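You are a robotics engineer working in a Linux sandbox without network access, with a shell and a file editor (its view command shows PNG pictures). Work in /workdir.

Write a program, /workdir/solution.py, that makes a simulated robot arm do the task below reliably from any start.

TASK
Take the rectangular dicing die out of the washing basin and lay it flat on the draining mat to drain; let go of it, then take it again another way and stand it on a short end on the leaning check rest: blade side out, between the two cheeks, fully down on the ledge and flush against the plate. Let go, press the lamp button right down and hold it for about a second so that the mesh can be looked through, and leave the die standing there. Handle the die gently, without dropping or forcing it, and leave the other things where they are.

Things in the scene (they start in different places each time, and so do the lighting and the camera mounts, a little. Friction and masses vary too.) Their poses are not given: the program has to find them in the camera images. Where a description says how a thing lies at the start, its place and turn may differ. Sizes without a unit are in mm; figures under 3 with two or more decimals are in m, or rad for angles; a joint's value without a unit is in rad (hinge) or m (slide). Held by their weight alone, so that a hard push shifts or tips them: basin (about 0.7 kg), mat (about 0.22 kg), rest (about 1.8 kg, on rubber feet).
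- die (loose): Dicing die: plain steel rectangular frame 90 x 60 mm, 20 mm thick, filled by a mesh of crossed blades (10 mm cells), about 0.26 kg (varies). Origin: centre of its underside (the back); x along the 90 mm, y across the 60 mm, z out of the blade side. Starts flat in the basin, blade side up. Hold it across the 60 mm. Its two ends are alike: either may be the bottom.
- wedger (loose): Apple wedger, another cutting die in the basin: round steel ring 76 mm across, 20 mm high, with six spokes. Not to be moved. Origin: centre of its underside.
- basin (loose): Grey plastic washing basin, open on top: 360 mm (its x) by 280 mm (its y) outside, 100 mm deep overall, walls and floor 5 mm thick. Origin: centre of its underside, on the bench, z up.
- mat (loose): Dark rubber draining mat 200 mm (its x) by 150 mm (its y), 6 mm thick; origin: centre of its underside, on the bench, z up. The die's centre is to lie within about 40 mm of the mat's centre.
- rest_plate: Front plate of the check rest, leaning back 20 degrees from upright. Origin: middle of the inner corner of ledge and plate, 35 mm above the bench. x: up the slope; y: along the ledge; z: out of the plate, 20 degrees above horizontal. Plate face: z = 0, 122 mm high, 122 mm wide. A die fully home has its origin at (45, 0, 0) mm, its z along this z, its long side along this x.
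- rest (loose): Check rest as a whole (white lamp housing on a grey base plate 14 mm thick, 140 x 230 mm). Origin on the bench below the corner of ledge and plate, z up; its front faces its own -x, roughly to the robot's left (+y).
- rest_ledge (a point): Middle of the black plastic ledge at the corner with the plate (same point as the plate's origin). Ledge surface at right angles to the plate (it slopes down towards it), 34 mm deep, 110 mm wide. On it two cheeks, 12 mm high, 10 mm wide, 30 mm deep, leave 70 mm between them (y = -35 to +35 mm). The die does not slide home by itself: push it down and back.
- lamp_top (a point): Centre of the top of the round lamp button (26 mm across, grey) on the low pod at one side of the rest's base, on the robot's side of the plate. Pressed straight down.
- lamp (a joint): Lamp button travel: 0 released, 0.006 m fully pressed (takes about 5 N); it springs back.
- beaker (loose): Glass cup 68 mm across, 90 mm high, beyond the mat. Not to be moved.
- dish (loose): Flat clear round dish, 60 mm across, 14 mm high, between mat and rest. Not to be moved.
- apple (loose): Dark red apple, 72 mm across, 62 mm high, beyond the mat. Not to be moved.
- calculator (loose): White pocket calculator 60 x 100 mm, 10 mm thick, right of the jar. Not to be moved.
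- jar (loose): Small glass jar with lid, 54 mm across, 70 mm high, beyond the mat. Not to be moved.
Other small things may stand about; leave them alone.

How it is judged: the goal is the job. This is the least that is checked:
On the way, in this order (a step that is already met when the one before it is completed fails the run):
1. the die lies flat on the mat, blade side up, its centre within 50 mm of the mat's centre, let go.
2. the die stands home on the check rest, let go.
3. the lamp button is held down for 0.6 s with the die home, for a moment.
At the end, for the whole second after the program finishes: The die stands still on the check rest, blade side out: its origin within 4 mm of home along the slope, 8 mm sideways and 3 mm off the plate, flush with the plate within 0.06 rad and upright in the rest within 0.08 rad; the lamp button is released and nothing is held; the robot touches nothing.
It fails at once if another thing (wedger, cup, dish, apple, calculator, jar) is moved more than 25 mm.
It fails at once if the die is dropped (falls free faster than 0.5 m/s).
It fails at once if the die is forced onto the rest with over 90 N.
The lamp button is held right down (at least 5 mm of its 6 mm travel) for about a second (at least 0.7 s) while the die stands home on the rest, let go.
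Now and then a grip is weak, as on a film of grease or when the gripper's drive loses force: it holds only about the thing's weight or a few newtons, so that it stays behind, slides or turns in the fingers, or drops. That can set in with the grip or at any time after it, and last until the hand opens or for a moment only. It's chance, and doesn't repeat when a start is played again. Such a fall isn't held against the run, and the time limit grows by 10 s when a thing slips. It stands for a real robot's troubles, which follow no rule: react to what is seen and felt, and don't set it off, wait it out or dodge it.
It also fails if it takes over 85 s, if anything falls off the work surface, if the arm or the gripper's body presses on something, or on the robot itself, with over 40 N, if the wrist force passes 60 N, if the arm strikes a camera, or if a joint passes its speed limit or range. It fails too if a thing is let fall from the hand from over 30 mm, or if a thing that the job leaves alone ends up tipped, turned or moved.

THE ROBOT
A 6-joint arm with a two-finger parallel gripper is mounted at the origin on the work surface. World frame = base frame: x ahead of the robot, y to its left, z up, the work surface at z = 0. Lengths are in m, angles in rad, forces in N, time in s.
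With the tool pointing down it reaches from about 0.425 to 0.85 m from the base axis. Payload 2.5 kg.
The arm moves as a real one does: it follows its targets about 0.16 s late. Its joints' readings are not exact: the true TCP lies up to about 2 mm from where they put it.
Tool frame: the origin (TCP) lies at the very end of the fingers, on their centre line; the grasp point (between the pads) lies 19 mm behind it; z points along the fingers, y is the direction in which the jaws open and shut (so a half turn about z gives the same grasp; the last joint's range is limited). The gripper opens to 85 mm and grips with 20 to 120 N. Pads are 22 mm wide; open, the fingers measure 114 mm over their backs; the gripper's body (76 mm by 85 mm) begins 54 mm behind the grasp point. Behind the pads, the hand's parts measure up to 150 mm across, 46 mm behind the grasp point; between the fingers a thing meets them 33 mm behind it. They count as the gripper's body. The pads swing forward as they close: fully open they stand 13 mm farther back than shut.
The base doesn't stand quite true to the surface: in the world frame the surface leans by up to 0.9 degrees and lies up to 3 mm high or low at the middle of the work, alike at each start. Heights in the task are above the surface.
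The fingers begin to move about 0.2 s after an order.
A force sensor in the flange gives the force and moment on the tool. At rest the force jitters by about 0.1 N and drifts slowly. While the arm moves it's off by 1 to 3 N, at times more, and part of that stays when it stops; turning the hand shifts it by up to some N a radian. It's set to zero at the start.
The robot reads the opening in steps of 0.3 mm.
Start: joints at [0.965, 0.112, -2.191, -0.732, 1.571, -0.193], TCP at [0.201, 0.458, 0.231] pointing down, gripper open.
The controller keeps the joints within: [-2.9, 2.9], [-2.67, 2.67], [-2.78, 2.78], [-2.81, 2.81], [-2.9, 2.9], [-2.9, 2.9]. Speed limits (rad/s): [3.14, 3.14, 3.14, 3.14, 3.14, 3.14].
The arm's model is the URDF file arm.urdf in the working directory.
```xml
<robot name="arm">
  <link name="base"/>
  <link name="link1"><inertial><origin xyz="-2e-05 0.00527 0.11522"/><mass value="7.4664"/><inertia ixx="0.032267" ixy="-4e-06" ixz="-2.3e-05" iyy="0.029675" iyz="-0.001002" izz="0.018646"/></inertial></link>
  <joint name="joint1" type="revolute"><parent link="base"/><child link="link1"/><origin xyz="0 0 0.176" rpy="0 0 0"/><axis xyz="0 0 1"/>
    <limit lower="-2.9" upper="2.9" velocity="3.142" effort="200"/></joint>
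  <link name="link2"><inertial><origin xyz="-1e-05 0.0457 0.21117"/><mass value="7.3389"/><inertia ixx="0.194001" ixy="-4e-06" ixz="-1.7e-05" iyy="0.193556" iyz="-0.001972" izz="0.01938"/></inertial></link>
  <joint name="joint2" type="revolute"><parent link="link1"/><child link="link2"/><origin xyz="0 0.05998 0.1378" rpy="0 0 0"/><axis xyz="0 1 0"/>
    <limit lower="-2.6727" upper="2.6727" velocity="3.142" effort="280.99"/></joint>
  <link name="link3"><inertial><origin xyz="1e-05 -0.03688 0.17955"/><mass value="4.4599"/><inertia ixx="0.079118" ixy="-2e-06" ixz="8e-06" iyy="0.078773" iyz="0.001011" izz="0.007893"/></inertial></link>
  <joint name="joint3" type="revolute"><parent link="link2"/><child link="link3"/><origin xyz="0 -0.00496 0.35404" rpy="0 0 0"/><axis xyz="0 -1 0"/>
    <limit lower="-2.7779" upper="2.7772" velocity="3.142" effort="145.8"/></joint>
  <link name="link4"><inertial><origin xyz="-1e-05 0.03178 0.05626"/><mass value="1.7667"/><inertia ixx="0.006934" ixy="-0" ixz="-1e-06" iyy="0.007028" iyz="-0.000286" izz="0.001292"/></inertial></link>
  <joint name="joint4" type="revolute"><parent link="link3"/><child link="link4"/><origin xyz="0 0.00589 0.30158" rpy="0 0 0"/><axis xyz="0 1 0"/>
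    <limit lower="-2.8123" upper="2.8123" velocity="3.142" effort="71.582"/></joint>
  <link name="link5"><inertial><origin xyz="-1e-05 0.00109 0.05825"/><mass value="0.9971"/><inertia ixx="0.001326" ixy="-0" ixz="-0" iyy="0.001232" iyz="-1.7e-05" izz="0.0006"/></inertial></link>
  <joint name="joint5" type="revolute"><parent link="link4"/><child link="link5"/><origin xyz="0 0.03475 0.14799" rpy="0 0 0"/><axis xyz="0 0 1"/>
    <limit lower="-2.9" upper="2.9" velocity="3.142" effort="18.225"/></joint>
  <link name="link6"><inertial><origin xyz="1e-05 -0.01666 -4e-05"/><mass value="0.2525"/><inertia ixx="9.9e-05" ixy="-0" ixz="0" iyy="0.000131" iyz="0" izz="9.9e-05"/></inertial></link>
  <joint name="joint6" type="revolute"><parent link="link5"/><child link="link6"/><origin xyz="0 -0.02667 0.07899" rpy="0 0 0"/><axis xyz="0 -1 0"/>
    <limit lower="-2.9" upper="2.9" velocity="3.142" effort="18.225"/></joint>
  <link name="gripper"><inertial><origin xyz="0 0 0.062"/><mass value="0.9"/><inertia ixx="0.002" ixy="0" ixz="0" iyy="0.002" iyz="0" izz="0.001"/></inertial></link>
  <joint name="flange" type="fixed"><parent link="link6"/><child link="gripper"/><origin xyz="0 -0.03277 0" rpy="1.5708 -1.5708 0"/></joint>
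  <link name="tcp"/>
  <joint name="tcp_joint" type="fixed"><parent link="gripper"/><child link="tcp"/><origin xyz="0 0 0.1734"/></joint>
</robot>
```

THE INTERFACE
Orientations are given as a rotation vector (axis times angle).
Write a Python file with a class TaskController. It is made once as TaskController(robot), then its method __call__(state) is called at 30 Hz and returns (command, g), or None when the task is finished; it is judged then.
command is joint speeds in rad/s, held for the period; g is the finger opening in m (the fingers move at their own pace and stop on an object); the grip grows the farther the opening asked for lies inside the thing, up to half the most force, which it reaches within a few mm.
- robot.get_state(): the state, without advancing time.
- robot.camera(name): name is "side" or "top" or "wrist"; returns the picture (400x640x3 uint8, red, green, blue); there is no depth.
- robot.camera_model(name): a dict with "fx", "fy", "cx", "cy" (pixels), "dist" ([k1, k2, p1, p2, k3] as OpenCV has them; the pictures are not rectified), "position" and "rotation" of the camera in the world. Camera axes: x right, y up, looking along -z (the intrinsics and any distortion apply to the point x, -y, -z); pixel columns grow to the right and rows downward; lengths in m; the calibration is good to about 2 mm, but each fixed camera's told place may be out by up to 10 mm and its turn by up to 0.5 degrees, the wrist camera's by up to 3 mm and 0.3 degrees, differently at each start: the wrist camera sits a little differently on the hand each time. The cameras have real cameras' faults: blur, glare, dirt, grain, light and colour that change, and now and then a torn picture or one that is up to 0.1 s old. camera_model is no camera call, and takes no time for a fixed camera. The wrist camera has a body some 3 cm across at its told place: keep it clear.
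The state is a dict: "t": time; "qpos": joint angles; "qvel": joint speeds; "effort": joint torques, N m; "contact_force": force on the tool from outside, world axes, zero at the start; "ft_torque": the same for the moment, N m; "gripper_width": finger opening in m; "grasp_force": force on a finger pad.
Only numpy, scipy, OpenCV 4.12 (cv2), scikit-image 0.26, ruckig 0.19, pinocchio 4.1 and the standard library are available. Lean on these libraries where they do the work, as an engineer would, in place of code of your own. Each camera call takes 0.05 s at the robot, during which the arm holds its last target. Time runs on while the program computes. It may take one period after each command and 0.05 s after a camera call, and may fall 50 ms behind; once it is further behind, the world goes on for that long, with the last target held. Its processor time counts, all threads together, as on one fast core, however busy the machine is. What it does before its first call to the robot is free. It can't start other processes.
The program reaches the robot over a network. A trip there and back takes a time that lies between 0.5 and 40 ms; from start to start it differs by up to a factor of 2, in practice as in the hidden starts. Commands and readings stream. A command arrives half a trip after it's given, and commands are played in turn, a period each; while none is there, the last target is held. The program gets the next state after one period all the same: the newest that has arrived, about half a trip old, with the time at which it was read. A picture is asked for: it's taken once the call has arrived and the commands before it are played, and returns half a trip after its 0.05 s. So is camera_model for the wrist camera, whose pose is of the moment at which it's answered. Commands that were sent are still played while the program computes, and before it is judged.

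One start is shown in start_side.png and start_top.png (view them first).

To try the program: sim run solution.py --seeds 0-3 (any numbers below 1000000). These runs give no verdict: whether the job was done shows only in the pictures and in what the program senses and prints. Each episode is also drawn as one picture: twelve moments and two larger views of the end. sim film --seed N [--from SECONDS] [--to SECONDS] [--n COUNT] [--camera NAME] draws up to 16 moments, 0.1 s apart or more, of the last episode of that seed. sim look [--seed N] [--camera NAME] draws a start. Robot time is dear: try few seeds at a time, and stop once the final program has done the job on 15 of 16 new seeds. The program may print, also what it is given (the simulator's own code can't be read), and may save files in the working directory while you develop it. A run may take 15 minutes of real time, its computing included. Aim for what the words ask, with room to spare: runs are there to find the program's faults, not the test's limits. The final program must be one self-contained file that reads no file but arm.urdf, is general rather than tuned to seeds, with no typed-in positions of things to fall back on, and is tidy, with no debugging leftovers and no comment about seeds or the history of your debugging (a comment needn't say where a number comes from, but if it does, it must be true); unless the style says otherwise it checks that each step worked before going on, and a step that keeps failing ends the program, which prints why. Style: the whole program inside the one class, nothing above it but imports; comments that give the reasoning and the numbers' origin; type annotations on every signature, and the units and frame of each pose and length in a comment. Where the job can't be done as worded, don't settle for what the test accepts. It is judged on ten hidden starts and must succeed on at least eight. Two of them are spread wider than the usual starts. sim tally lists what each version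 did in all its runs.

```bash
cd /workdir; ls -la; sim --help; nproc; cat arm.urdf | head -5
```

View /workdir/start_side.png

View /workdir/start_top.png

```text
total 676
drwxr-xr-x  3 agent agent   4096 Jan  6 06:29 .
drwxr-xr-x 23 root  root    4096 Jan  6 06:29 ..
-rw-r--r--  1 agent agent   3065 Jan  1  1970 arm.urdf
drwxr-xr-x  2 agent agent   4096 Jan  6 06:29 pics
-rw-r--r--  1 agent agent 398121 Jan  1  1970 start_side.png
-rw-r--r--  1 agent agent 273049 Jan  1  1970 start_top.png
usage: sim [-h] {run,look,film,tally} ...

positional arguments:
  {run,look,film,tally}

options:
  -h, --help            show this help message and exit
4
<robot name="arm">
  <link name="base"/>
  <link name="link1"><inertial><origin xyz="-2e-05 0.00527 0.11522"/><mass value="7.4664"/><inertia ixx="0.032267" ixy="-4e-06" ixz="-2.3e-05" iyy="0.029675" iyz="-0.001002" izz="0.018646"/></inertial></link>
  <joint name="joint1" type="revolute"><parent link="base"/><child link="link1"/><origin xyz="0 0 0.176" rpy="0 0 0"/><axis xyz="0 0 1"/>
    <limit lower="-2.9" upper="2.9" velocity="3.142" effort="200"/></joint>
```

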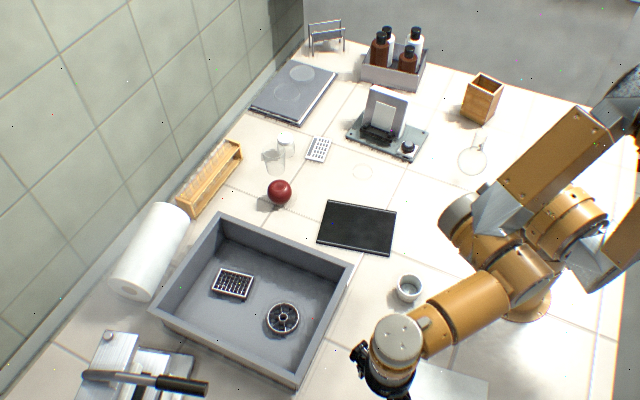

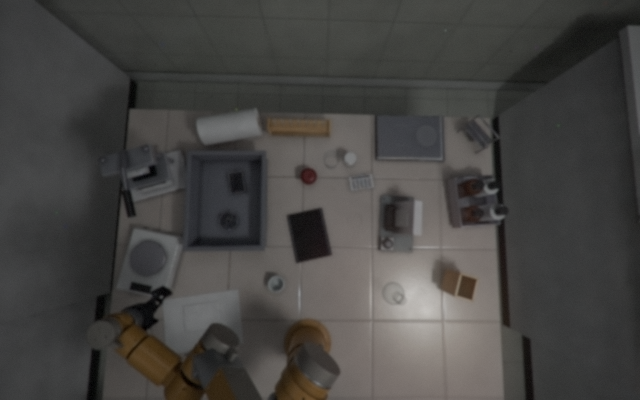

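```bash
cd /workdir; for c in run look film tally; do sim $c --help; done; ls pics; python3 -c "import sys; print(sys.version)"; python3 -c "import matplotlib" ; pip list 2>/dev/null
```

```text
usage: sim run [-h] [--seeds SEEDS] [--film] program

positional arguments:
  program

options:
  -h, --help     show this help message and exit
  --seeds SEEDS
  --film
usage: sim look [-h] [--seed SEED] [--camera CAMERA]

options:
  -h, --help       show this help message and exit
  --seed SEED
  --camera CAMERA
usage: sim film [-h] [--seed SEED] [--from START] [--to STOP] [--n N]
                [--camera CAMERA]

options:
  -h, --help       show this help message and exit
  --seed SEED
  --from START
  --to STOP
  --n N
  --camera CAMERA
usage: sim tally [-h] [program]

positional arguments:
  program

options:
  -h, --help  show this help message and exit
3.13.15 (main, Aug  5 2026, 12:25:43) [GCC 15.3.0]
Traceback (most recent call last):
  File "<string>", line 1, in <module>
    import matplotlib
ModuleNotFoundError: No module named 'matplotlib'
```

```bash
cd /workdir; mkdir -p d; cat > p0.py <<'E'
import numpy as np, cv2, pickle, time, os
class TaskController:
    def __init__(s, robot):
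        s.r=robot
    def __call__(s, st):
        print(st)
        out={}
        for n in ['side','top','wrist']:
            m=s.r.camera_model(n); print(n,m)
            im=s.r.camera(n); out[n]=(m,im)
        out['st']=st
        k=len(os.listdir('d'))
        pickle.dump(out,open(f'd/start_{time.time():.3f}.pkl','wb'))
        return None
E
sim run p0.py --seeds 0-1; ls d pics
```

```text
seed 0: ran (1.58 s)
  peaks (forces smoothed over 0.04 s; joint_speed as a share of its limit): {'wrist_N': 0.31, 'joint_speed': 0.0}
  printed:
    {'t': 0.0, 'qpos': array([ 0.96448804,  0.1164835 , -2.1982314 , -0.72719795,  1.57077756,
           -0.19254488]), 'qvel': array([ 0.00192264, -0.00512344,  0.00302628, -0.00595913, -0.00278447,
           -0.000364  ]), 'effort': array([-2.53049754e-02, -2.55791983e+01,  1.99530121e+01, -5.80775188e+00,
           -2.51508308e-03,  2.45517245e-02]), 'contact_force': array([0., 0., 0.]), 'ft_torque': array([-7.19530994e-05, -1.01240310e-03,  6.12413162e-04]), 'grasp_force': 0.0, 'gripper_width': 0.085428}
    side {'fx': 489.59, 'fy': 489.59, 'cx': 316.41, 'cy': 177.19, 'dist': array([0., 0., 0., 0., 0.]), 'position': array([0.16071988, 0.72901247, 1.14781606]), 'rotation': array([ 0.21364384, -0.89236731, -2.52578912])}
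    top {'fx': 290.24444444444447, 'fy': 290.24444444444447, 'cx': 327.5444444444445, 'cy': 199.1, 'dist': array([0., 0., 0., 0., 0.]), 'position': array([ 0.4452794 , -0.05283641,  1.21005998]), 'rotation': array([ 0.08131927, -0.08626064, -1.56077088])}
    wrist {'fx': 393.31, 'fy': 392.83, 'cx': 320.57, 'cy': 199.16, 'dist': array([-0.05323,  0.06513, -0.00015,  0.00017, -0.02285]), 'position': array([0.23857354, 0.52279882, 0.36575211]), 'rotation': array([-0.31727524,  0.0689058 , -0.4093583 ])}
seed 1: ran (1.57 s)
  peaks (forces smoothed over 0.04 s; joint_speed as a share of its limit): {'wrist_N': 0.31, 'joint_speed': 0.0}
  printed:
    {'t': 0.0, 'qpos': array([ 0.96450898,  0.11650269, -2.19826061, -0.72721879,  1.57078347,
           -0.19248949]), 'qvel': array([-0.00049529, -0.00341897,  0.00354198, -0.00464943,  0.00394387,
            0.00268687]), 'effort': array([-1.20245028e-02, -2.56595053e+01,  1.99833228e+01, -5.79865703e+00,
            6.51592496e-02,  5.70852502e-02]), 'contact_force': array([0., 0., 0.]), 'ft_torque': array([0.01173433, 0.00782243, 0.00442162]), 'grasp_force': 0.0, 'gripper_width': 0.085428}
    side {'fx': 489.59, 'fy': 489.59, 'cx': 316.41, 'cy': 177.19, 'dist': array([0., 0., 0., 0., 0.]), 'position': array([0.17729713, 0.72601556, 1.1440762 ]), 'rotation': array([ 0.2000492 , -0.90192591, -2.55231573])}
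    top {'fx': 290.24444444444447, 'fy': 290.24444444444447, 'cx': 327.5444444444445, 'cy': 199.1, 'dist': array([0., 0., 0., 0., 0.]), 'position': array([ 0.43962   , -0.03074188,  1.1886958 ]), 'rotation': array([ 0.06608072, -0.10754103, -1.55294189])}
    wrist {'fx': 393.31, 'fy': 392.83, 'cx': 320.57, 'cy': 199.16, 'dist': array([-0.05323,  0.06513, -0.00015,  0.00017, -0.02285]), 'position': array([0.23856845, 0.52279174, 0.36572146]), 'rotation': array([-0.31733282,  0.06892968, -0.40935681])}
2 run
d:
start_1799217000.039.pkl
start_1799217000.287.pkl

pics:
```

```bash
cd /workdir; for s in 1 2 3 4 5 6; do sim look --seed $s --camera top;  sim look --seed $s --camera side; done; ls pics; cat > k.py <<'E'
import pinocchio as pin, numpy as np, pickle, glob, cv2
from scipy.spatial.transform import Rotation as R
np.set_printoptions(precision=4,suppress=True)
m=pin.buildModelFromUrdf('arm.urdf'); d=m.createData(); f=m.getFrameId('tcp')
def fk(q):
    pin.framesForwardKinematics(m,d,np.array(q)); return d.oMf[f].homogeneous.copy()
if __name__=='__main__':
  for p in sorted(glob.glob('d/start*')):
    o=pickle.load(open(p,'rb')); T=fk(o['st']['qpos']); print(T)
    C=np.eye(4); C[:3,:3]=R.from_rotvec(o['wrist'][0]['rotation']).as_matrix(); C[:3,3]=o['wrist'][0]['position']
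    print(np.linalg.inv(T)@C)
  cv2.imwrite('w.png',o['wrist'][1][...,::-1])
E
python3 k.py
```

View /workdir/w.png

```text
picture: /workdir/pics/look_1.png
picture: /workdir/pics/look_2.png
picture: /workdir/pics/look_3.png
picture: /workdir/pics/look_4.png
picture: /workdir/pics/look_5.png
picture: /workdir/pics/look_6.png
picture: /workdir/pics/look_7.png
picture: /workdir/pics/look_8.png
picture: /workdir/pics/look_9.png
picture: /workdir/pics/look_10.png
picture: /workdir/pics/look_11.png
picture: /workdir/pics/look_12.png
look_1.png
look_10.png
look_11.png
look_12.png
look_2.png
look_3.png
look_4.png
look_5.png
look_6.png
look_7.png
look_8.png
look_9.png
[[ 0.402   0.9156 -0.0095  0.1984]
 [ 0.9155 -0.4021 -0.0137  0.454 ]
 [-0.0164 -0.0032 -0.9999  0.2246]
 [ 0.      0.      0.      1.    ]]
[[ 0.0004  0.9536  0.3012  0.0768]
 [ 1.     -0.0002 -0.0009  0.0087]
 [-0.0009  0.3012 -0.9536 -0.1424]
 [ 0.      0.      0.      1.    ]]
[[ 0.402   0.9156 -0.0095  0.1984]
 [ 0.9155 -0.4021 -0.0138  0.454 ]
 [-0.0164 -0.0032 -0.9999  0.2246]
 [ 0.      0.      0.      1.    ]]
[[ 0.0005  0.9535  0.3012  0.0768]
 [ 1.     -0.0002 -0.001   0.0087]
 [-0.0009  0.3012 -0.9535 -0.1424]
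 [ 0.      0.      0.      1.    ]]
```

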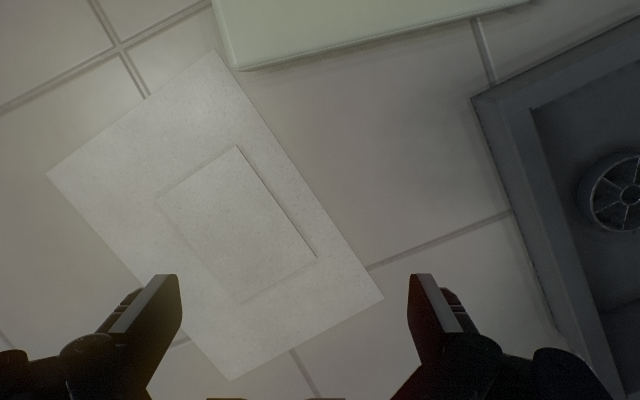

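```bash
cd /workdir; python3 -c "
import cv2,numpy as np
ims=[cv2.imread(f'pics/look_{i}.png') for i in range(1,13)]
print(ims[0].shape)
cv2.imwrite('a.png',np.vstack([np.hstack(ims[0:6:2]),np.hstack(ims[6:12:2])]))
cv2.imwrite('b.png',np.vstack([np.hstack(ims[1:6:2]),np.hstack(ims[7:12:2])]))
"
```

View /workdir/a.png

View /workdir/b.png

```text
(400, 640, 3)
```

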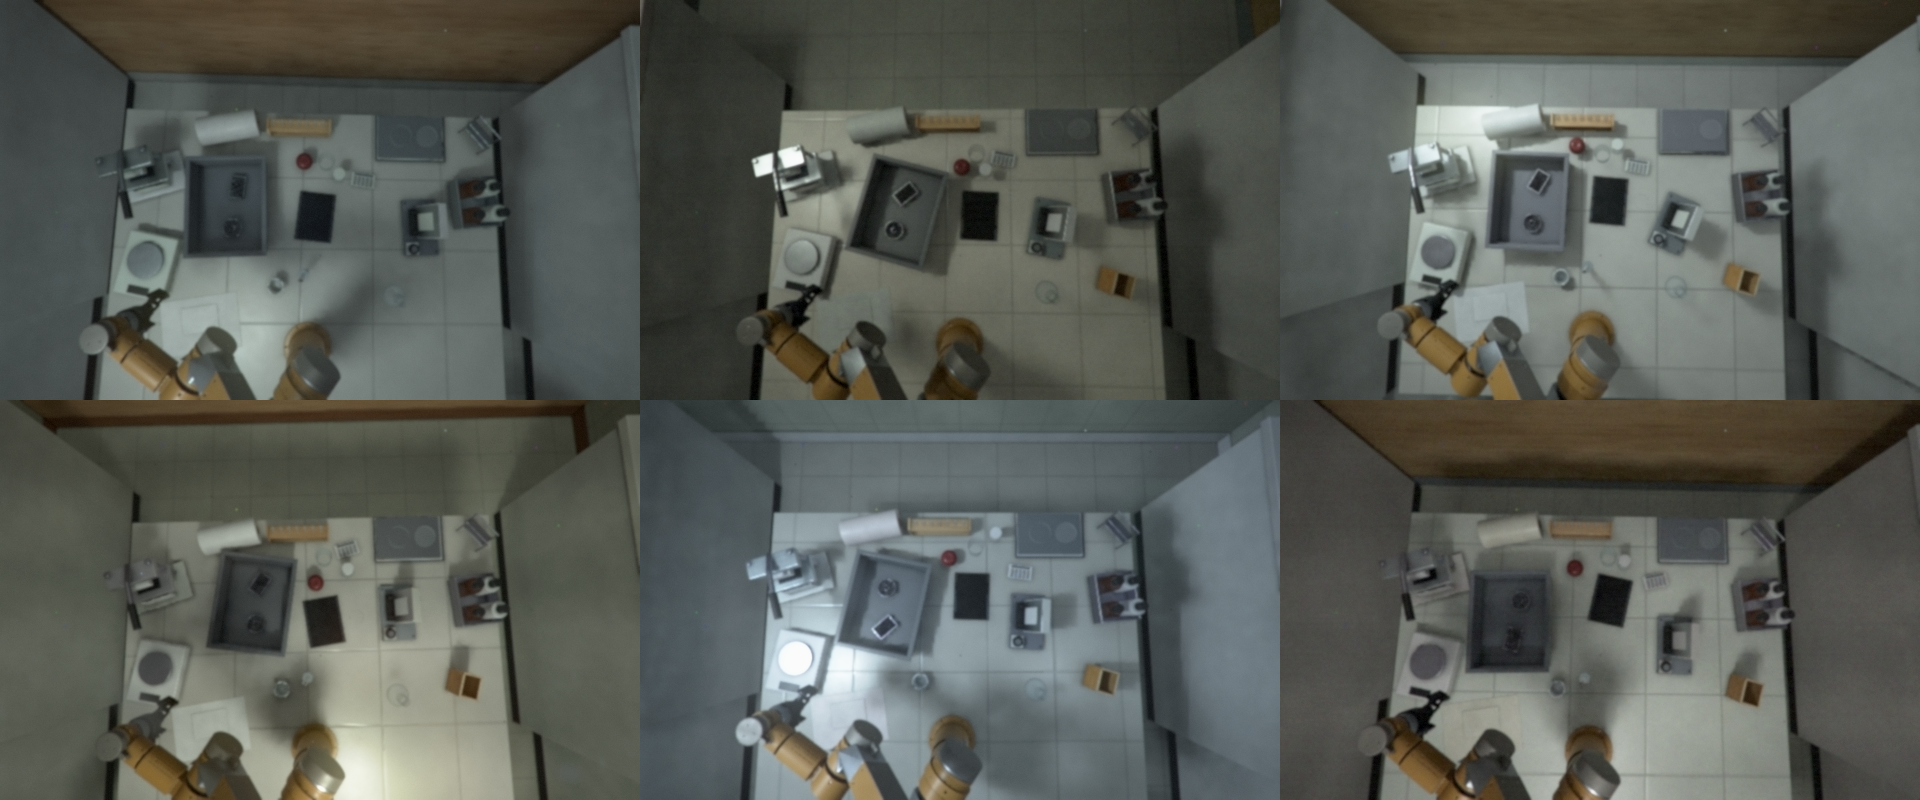

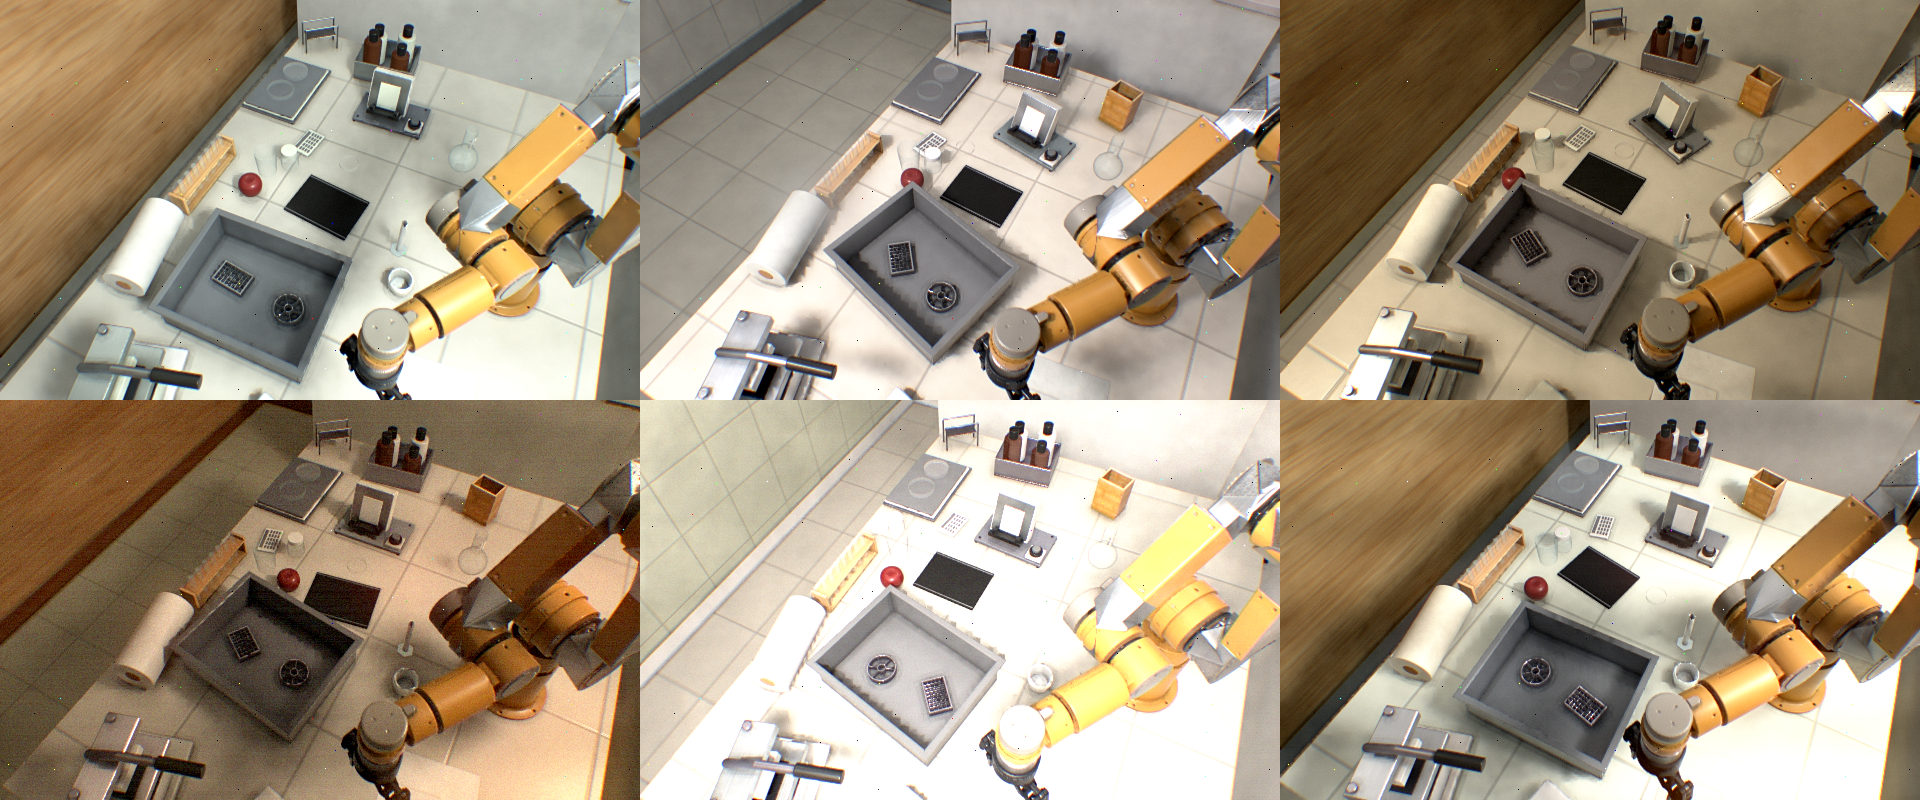

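```bash
cd /workdir; cat > p1.py <<'E'
import numpy as np, cv2, pickle, time, os, pinocchio as pin
from scipy.spatial.transform import Rotation as R
DT=1/30
def hand(p,yaw,lean):
    # camera side points to yaw; lean>0: hand leans to the camera side
    T=np.eye(4); T[:3,:3]=R.from_euler('ZY',[yaw,lean]).as_matrix()@np.diag([1,-1,-1.]); T[:3,3]=p; return T
class TaskController:
    def __init__(s, robot):
        s.m=pin.buildModelFromUrdf('arm.urdf'); s.d=s.m.createData(); s.f=s.m.getFrameId('tcp')
        s.r=robot; s.g=0.085; s.gen=s.run(); s.log=[]; s.pics=[]
    def fk(s,q):
        pin.framesForwardKinematics(s.m,s.d,q); return s.d.oMf[s.f].homogeneous.copy()
    def ik(s,T,q):
        q=q.copy()
        for i in range(60):
            C=s.fk(q); e=np.r_[T[:3,3]-C[:3,3],pin.log3(T[:3,:3]@C[:3,:3].T)]
            if np.abs(e).max()<1e-6: break
            J=pin.computeFrameJacobian(s.m,s.d,q,s.f,pin.LOCAL_WORLD_ALIGNED)
            dq=np.linalg.solve(J.T@J+1e-6*np.eye(6),J.T@e); q+=dq*min(1,.3/np.abs(dq).max())
        return q
    def __call__(s, st):
        s.st=st
        try: v=next(s.gen)
        except StopIteration:
            pickle.dump((s.log,s.pics),open(f'd/e_{time.time():.0f}.pkl','wb')); return None
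        s.log.append((dict(st),s.q.copy(),v))
        return v,s.g
    def move(s,T,dur):
        q1=s.ik(T,s.q); q0=s.q.copy(); n=int(dur/DT); print(q1.round(2))
        for i in range(1,n+1):
            u=i/n; u=u**3*(10-15*u+6*u*u); q=q0+(q1-q0)*u; v=(q-s.q)/DT; s.q=q; yield v
        for i in range(18): yield np.zeros(6)
    def snap(s,n='wrist'):
        im=s.r.camera(n); m=s.r.camera_model(n); s.pics.append((n,im,m,dict(s.r.get_state())))
    def run(s):
        s.q=s.st['qpos'].copy()
        s.snap('top'); s.snap('side')
        for i in range(10): yield np.zeros(6)
        for p,yaw,lean,d in [((.52,.26,.22),0,-.3,1.5),((.56,.25,.12),0,-.3,1.),((.48,0,.2),1.57,-.3,1.8),((.46,-.36,.26),1.57,-.3,1.5),((.46,-.27,.2),1.57,.2,1.2),((.46,-.24,.14),1.57,.6,1.2),((.46,-.27,.2),1.0,.3,1.2),((.46,-.27,.2),2.1,.3,1.5)]:
            yield from s.move(hand(p,yaw,lean),d); s.snap()
        s.g=0.06
        for i in range(25): yield np.zeros(6)
        s.snap(); s.g=0
        for i in range(35): yield np.zeros(6)
        s.snap()
E
sim run p1.py --seeds 0; python3 -c "
import pickle,glob,cv2,numpy as np
log,pics=pickle.load(open(sorted(glob.glob('d/e_*'))[-1],'rb'))
ims=[p[1][...,::-1] for p in pics[2:]]
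cv2.imwrite('a.png',np.vstack([np.hstack(ims[i:i+2]) for i in (0,2,4)]))
cv2.imwrite('b.png',np.vstack([np.hstack(ims[i:i+2]) for i in (6,8)]))
np.set_printoptions(precision=4,suppress=True,linewidth=200)
for st,q,v in log[::6]: print(round(st['t'],3),(st['qpos']-q),st['contact_force'].round(1),round(st['gripper_width'],4),round(st['grasp_force'],1))
"
```

View /workdir/a.png

View /workdir/b.png

```text
seed 0: ran (20.66 s)
  peaks (forces smoothed over 0.04 s; joint_speed as a share of its limit): {'wrist_N': 1.08, 'joint_speed': 0.72}
  printed:
    [ 0.34  0.41 -2.2  -1.32  1.47  0.32]
    [ 0.3   0.77 -2.11 -1.59  1.48  0.28]
    [-0.34  0.12 -2.26 -0.71  1.85 -1.93]
    [-0.9   0.35 -1.6  -0.14  1.76 -2.5 ]
    [-0.64  0.31 -2.24 -1.1   1.41 -2.22]
    [-0.44  0.76 -2.38 -1.85  1.03 -2.08]
    [-0.58  0.31 -2.12 -0.87  1.27 -1.58]
    [-0.66  0.4  -2.37 -1.48  1.46 -2.78]
seed 0 drawn, picture: /workdir/pics/film_3_0.png
1 run
0.0 [0. 0. 0. 0. 0. 0.] [0. 0. 0.] 0.0854 0.0
0.35 [ 0.     -0.0001  0.0001 -0.0001 -0.      0.    ] [-0.2 -0.2  0.4] 0.0854 0.0
0.55 [ 0.0017 -0.0008 -0.      0.0016  0.0003 -0.0014] [-0.4 -0.8 -0.1] 0.0849 0.0
0.75 [ 0.0348 -0.0169  0.0001  0.0323  0.0058 -0.0282] [-0.9 -0.2 -0.3] 0.0849 0.0
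0.95 [ 0.0976 -0.05    0.0052  0.0882  0.0156 -0.079 ] [-1.2 -0.4  0.1] 0.0849 0.0
1.15 [ 0.1515 -0.0751  0.0062  0.1398  0.0241 -0.1238] [1.8 0.  0.4] 0.0849 0.0
1.35 [ 0.1685 -0.0825  0.007   0.1565  0.0268 -0.1385] [ 3.6 -0.6 -0.3] 0.0849 0.0
1.55 [ 0.1395 -0.0686  0.0077  0.1304  0.0222 -0.116 ] [ 6.7 -2.8  2. ] 0.0849 0.0
1.75 [ 0.0781 -0.0397  0.0081  0.0735  0.0126 -0.0668] [ 8.  -5.4  1.6] 0.0849 0.0
1.95 [ 0.0191 -0.0121  0.0083  0.0177  0.0034 -0.0185] [ 9.3 -7.3  2.5] 0.0849 0.0
2.15 [ 0.0021 -0.0054  0.0083 -0.0018  0.0007 -0.0021] [ 7.5 -7.   2.1] 0.0849 0.0
2.35 [ 0.0011 -0.0053  0.0075 -0.0041  0.0002 -0.0001] [ 7.4 -7.4  2.8] 0.0849 0.0
2.55 [ 0.0005 -0.0054  0.0073 -0.0044  0.0001  0.    ] [ 7.4 -7.4  2.3] 0.0849 0.0
2.867 [ 0.0025 -0.0255  0.002   0.011  -0.0006  0.0024] [ 7.3 -7.5  2.7] 0.0849 0.0
3.067 [ 0.0111 -0.098  -0.0179  0.0643 -0.0036  0.0116] [ 8.3 -7.4  3.7] 0.0849 0.0
3.267 [ 0.0163 -0.1435 -0.0285  0.0992 -0.0059  0.0166] [ 7.7 -7.5  4.7] 0.0849 0.0
3.467 [ 0.0123 -0.1107 -0.0204  0.0771 -0.005   0.0132] [ 7.1 -6.8  3.5] 0.0849 0.0
3.667 [ 0.0033 -0.0345 -0.0013  0.022  -0.0027  0.005 ] [ 7.6 -7.7  2.7] 0.0849 0.0
3.867 [ 0.0002 -0.0069  0.0066 -0.0016 -0.0008  0.001 ] [ 7.6 -8.2  3.1] 0.0849 0.0
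4.067 [ 0.0002 -0.0061  0.0073 -0.0044 -0.0003  0.0003] [ 7.3 -7.3  4. ] 0.0849 0.0
4.267 [ 0.0002 -0.0055  0.0073 -0.0045 -0.0001  0.0001] [ 7.6 -7.5  3.4] 0.0849 0.0
4.583 [ 0.0072  0.0024  0.0091 -0.0146 -0.0043  0.0252] [ 7.7 -7.5  3.1] 0.0849 0.0
4.783 [ 0.0414  0.0392  0.0186 -0.0625 -0.0233  0.1405] [ 7.1 -7.1  2.5] 0.0849 0.0
4.983 [ 0.0887  0.0867  0.03   -0.127  -0.0502  0.3023] [ 8.2 -6.1  3. ] 0.0849 0.0
5.183 [ 0.1277  0.1261  0.0395 -0.1812 -0.0732  0.438 ] [ 6.3 -5.4  1.3] 0.0849 0.0
5.383 [ 0.1444  0.1427  0.0435 -0.2054 -0.0837  0.4988] [ 5.3 -1.1  1.7] 0.0849 0.0
5.583 [ 0.1337  0.1312  0.0406 -0.1918 -0.0784  0.4649] [ 1.4 -0.7  2. ] 0.0849 0.0
5.783 [ 0.0988  0.095   0.0315 -0.1446 -0.059   0.3468] [-0.2 -1.2  2.9] 0.0849 0.0
5.983 [ 0.0517  0.0465  0.0194 -0.0799 -0.0321  0.1849] [-3.1  0.9  3.4] 0.0849 0.0
6.183 [ 0.0126  0.0064  0.0095 -0.0259 -0.0096  0.0493] [-4.3 -0.3  3.3] 0.0849 0.0
6.383 [ 0.001  -0.005   0.0068 -0.0078 -0.0016  0.0056] [-4.1  0.3  3. ] 0.0849 0.0
6.583 [ 0.0004 -0.005   0.0068 -0.0052 -0.0003  0.0005] [-4.2  0.3  3.4] 0.0849 0.0
6.783 [ 0.0002 -0.005   0.0068 -0.0047 -0.0001  0.0001] [-4.7  0.6  3.4] 0.0849 0.0
7.1 [ 0.0108 -0.0094 -0.006  -0.0155  0.0019  0.011 ] [-4.6  0.9  3.3] 0.0849 0.0
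7.3 [ 0.0578 -0.0301 -0.0615 -0.0627  0.0117  0.0574] [-4.7  0.2  2.6] 0.0849 0.0
7.5 [ 0.1145 -0.0517 -0.1281 -0.1202  0.0208  0.1145] [-4.5  1.7  3.4] 0.0849 0.0
7.7 [ 0.1488 -0.0647 -0.1688 -0.1557  0.0269  0.1495] [-4.4  1.5  1.8] 0.0849 0.0
7.9 [ 0.1432 -0.0618 -0.1626 -0.1513  0.0259  0.145 ] [-3.9  1.4  3.5] 0.0849 0.0
8.1 [ 0.0997 -0.0439 -0.1126 -0.1086  0.0184  0.1028] [-3.9 -0.2  3.4] 0.0849 0.0
8.3 [ 0.0402 -0.0199 -0.0435 -0.0491  0.0081  0.044 ] [-4.3 -1.   3. ] 0.0849 0.0
8.5 [ 0.0049 -0.006  -0.0012 -0.0118  0.0017  0.0073] [-4.1  0.1  2.9] 0.0849 0.0
8.7 [ 0.0014 -0.0051  0.0057 -0.0052  0.0005  0.0007] [-4.5  0.2  2.8] 0.0849 0.0
8.9 [ 0.0008 -0.0051  0.0068 -0.0046  0.0002  0.0001] [-4.8  0.3  2.5] 0.0849 0.0
9.217 [-0.0012 -0.0049  0.0104  0.0004  0.0018 -0.0014] [-4.9 -0.3  3. ] 0.0849 0.0
9.417 [-0.0267 -0.0015  0.0705  0.0895  0.0326 -0.0277] [-5.2 -0.7  2.9] 0.0849 0.0
9.617 [-0.0674  0.0064  0.1671  0.2341  0.0846 -0.0686] [-3.8 -1.   2.9] 0.0849 0.0
9.817 [-0.0886  0.0095  0.2197  0.3135  0.1134 -0.0913] [-4.  -0.1  1.3] 0.0849 0.0
10.017 [-0.0741  0.0074  0.1867  0.2657  0.0968 -0.0776] [-5.4  0.8 -1.1] 0.0849 0.0
10.217 [-0.0346  0.0014  0.0926  0.1249  0.047  -0.0376] [-5.3  0.2 -1.9] 0.0849 0.0
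10.417 [-0.0056 -0.003   0.0228  0.0188  0.0091 -0.0073] [-4.8  0.4 -1.7] 0.0849 0.0
10.617 [-0.0012 -0.0043  0.0105 -0.0016  0.0012 -0.001 ] [-4.5 -0.1 -1.8] 0.0849 0.0
10.817 [-0.0006 -0.0047  0.0082 -0.0039  0.0002 -0.0002] [-4.6 -0.2 -1.9] 0.0849 0.0
11.133 [-0.0011 -0.0072  0.0081 -0.0006  0.002  -0.0007] [-4.3 -0.7 -2.2] 0.0849 0.0
11.333 [-0.0198 -0.0502  0.0211  0.0668  0.0358 -0.013 ] [-5.4 -0.5 -2.2] 0.0849 0.0
11.533 [-0.0512 -0.1183  0.0432  0.1802  0.0928 -0.0337] [-4.9 -0.7 -1.3] 0.0849 0.0
11.733 [-0.0681 -0.1543  0.0557  0.2422  0.1243 -0.045 ] [-3.7 -2.  -2.8] 0.0849 0.0
11.933 [-0.0572 -0.1298  0.049   0.2049  0.1061 -0.0382] [-3.2 -1.7 -4.3] 0.0849 0.0
12.133 [-0.0264 -0.0624  0.0285  0.0949  0.0513 -0.0181] [-4.7 -1.7 -5.9] 0.0849 0.0
12.333 [-0.0035 -0.013   0.0131  0.0121  0.0097 -0.0031] [-4.5 -1.1 -4.9] 0.0849 0.0
12.533 [-0.0005 -0.0064  0.009  -0.0029  0.0012 -0.0003] [-4.1 -1.6 -5.4] 0.0849 0.0
12.733 [-0.0003 -0.0057  0.0079 -0.0043  0.0002 -0.    ] [-4.4 -1.9 -5.7] 0.0849 0.0
13.05 [ 0.0007 -0.0028  0.006  -0.0095 -0.0012 -0.0025] [-3.8 -2.2 -5.4] 0.0849 0.0
13.25 [ 0.015   0.0399 -0.0191 -0.1009 -0.0242 -0.0475] [-4.8 -2.1 -5.7] 0.0849 0.0
13.45 [ 0.038   0.1087 -0.059  -0.2484 -0.0595 -0.1232] [-5.1 -0.4 -4.9] 0.0849 0.0
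13.65 [ 0.0499  0.1453 -0.081  -0.3292 -0.0792 -0.1646] [-3.6 -1.  -6.2] 0.0849 0.0
13.85 [ 0.042   0.121  -0.0685 -0.28   -0.0677 -0.1398] [-1.5 -0.4 -3.2] 0.0849 0.0
14.05 [ 0.0203  0.0534 -0.0309 -0.1364 -0.0334 -0.0666] [-0.2 -0.2 -3.1] 0.0849 0.0
14.25 [ 0.0042  0.0036 -0.003  -0.0282 -0.0073 -0.0114] [ 0.8 -0.8 -2.6] 0.0849 0.0
14.45 [ 0.0011 -0.0033  0.0039 -0.0073 -0.0012 -0.0011] [ 0.8 -1.2 -3.2] 0.0849 0.0
14.65 [ 0.0004 -0.0042  0.0061 -0.005  -0.0003 -0.    ] [ 0.9 -1.2 -3.6] 0.0849 0.0
14.967 [ 0.0003 -0.0051  0.0077 -0.0029 -0.0006  0.0032] [ 1.  -1.1 -3.3] 0.0849 0.0
15.167 [ 0.0045 -0.0097  0.0216  0.0307 -0.0102  0.0652] [ 0.2 -0.9 -3.5] 0.0849 0.0
15.367 [ 0.0127 -0.0204  0.0477  0.0908 -0.0292  0.1837] [ 0.3 -0.7 -3.7] 0.0849 0.0
15.567 [ 0.0198 -0.0278  0.0696  0.1442 -0.0458  0.2876] [-0.1 -0.6 -2.7] 0.0849 0.0
15.767 [ 0.022  -0.03    0.0769  0.1616 -0.0513  0.3217] [-3.3 -0.2 -2.8] 0.0849 0.0
15.967 [ 0.0182 -0.0263  0.066   0.1347 -0.0432  0.2696] [-5.4 -0.3 -3.1] 0.0849 0.0
16.167 [ 0.0103 -0.0182  0.0421  0.076  -0.0251  0.1555] [-7.5 -2.1 -3.3] 0.0849 0.0
16.367 [ 0.0026 -0.0104  0.0188  0.0187 -0.0074  0.0438] [-9.4 -3.4 -3.1] 0.0849 0.0
16.567 [ 0.0002 -0.0071  0.0101 -0.0012 -0.001   0.0053] [-8.2 -2.5 -3.5] 0.0849 0.0
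16.767 [ 0.0001 -0.0056  0.0081 -0.0039 -0.0002  0.0006] [-9.1 -3.  -3.8] 0.0849 0.0
16.967 [ 0.0001 -0.0052  0.0076 -0.0043 -0.      0.0001] [-9.  -3.3 -3.8] 0.0849 0.0
17.275 [-0.     -0.005   0.0073 -0.0044 -0.      0.0001] [-8.7 -2.9 -3.6] 0.0849 0.0
17.475 [ 0.     -0.005   0.0072 -0.0045  0.      0.    ] [-8.9 -2.9 -3.5] 0.068 0.0
17.675 [ 0.     -0.005   0.0073 -0.0045  0.      0.    ] [-9.  -3.5 -3.9] 0.06 0.0
17.875 [ 0.     -0.005   0.0073 -0.0045 -0.      0.    ] [-9.1 -3.3 -3.9] 0.06 0.0
18.192 [ 0.     -0.005   0.0073 -0.0045  0.      0.    ] [-9.1 -3.3 -3.5] 0.06 0.0
18.392 [ 0.     -0.005   0.0073 -0.0045  0.      0.0001] [-9.  -3.7 -3.7] 0.0469 0.0
18.592 [ 0.     -0.005   0.0073 -0.0045 -0.      0.0001] [-9.1 -3.4 -3.2] 0.0166 0.0
18.792 [ 0.     -0.005   0.0073 -0.0045  0.      0.0001] [-8.9 -3.6 -3.6] 0.0 0.0
18.992 [ 0.     -0.005   0.0073 -0.0045  0.      0.    ] [-9.1 -3.6 -3.5] 0.0 0.0
19.192 [ 0.     -0.005   0.0073 -0.0045  0.      0.    ] [-9.  -3.4 -3.6] 0.0 0.0
```

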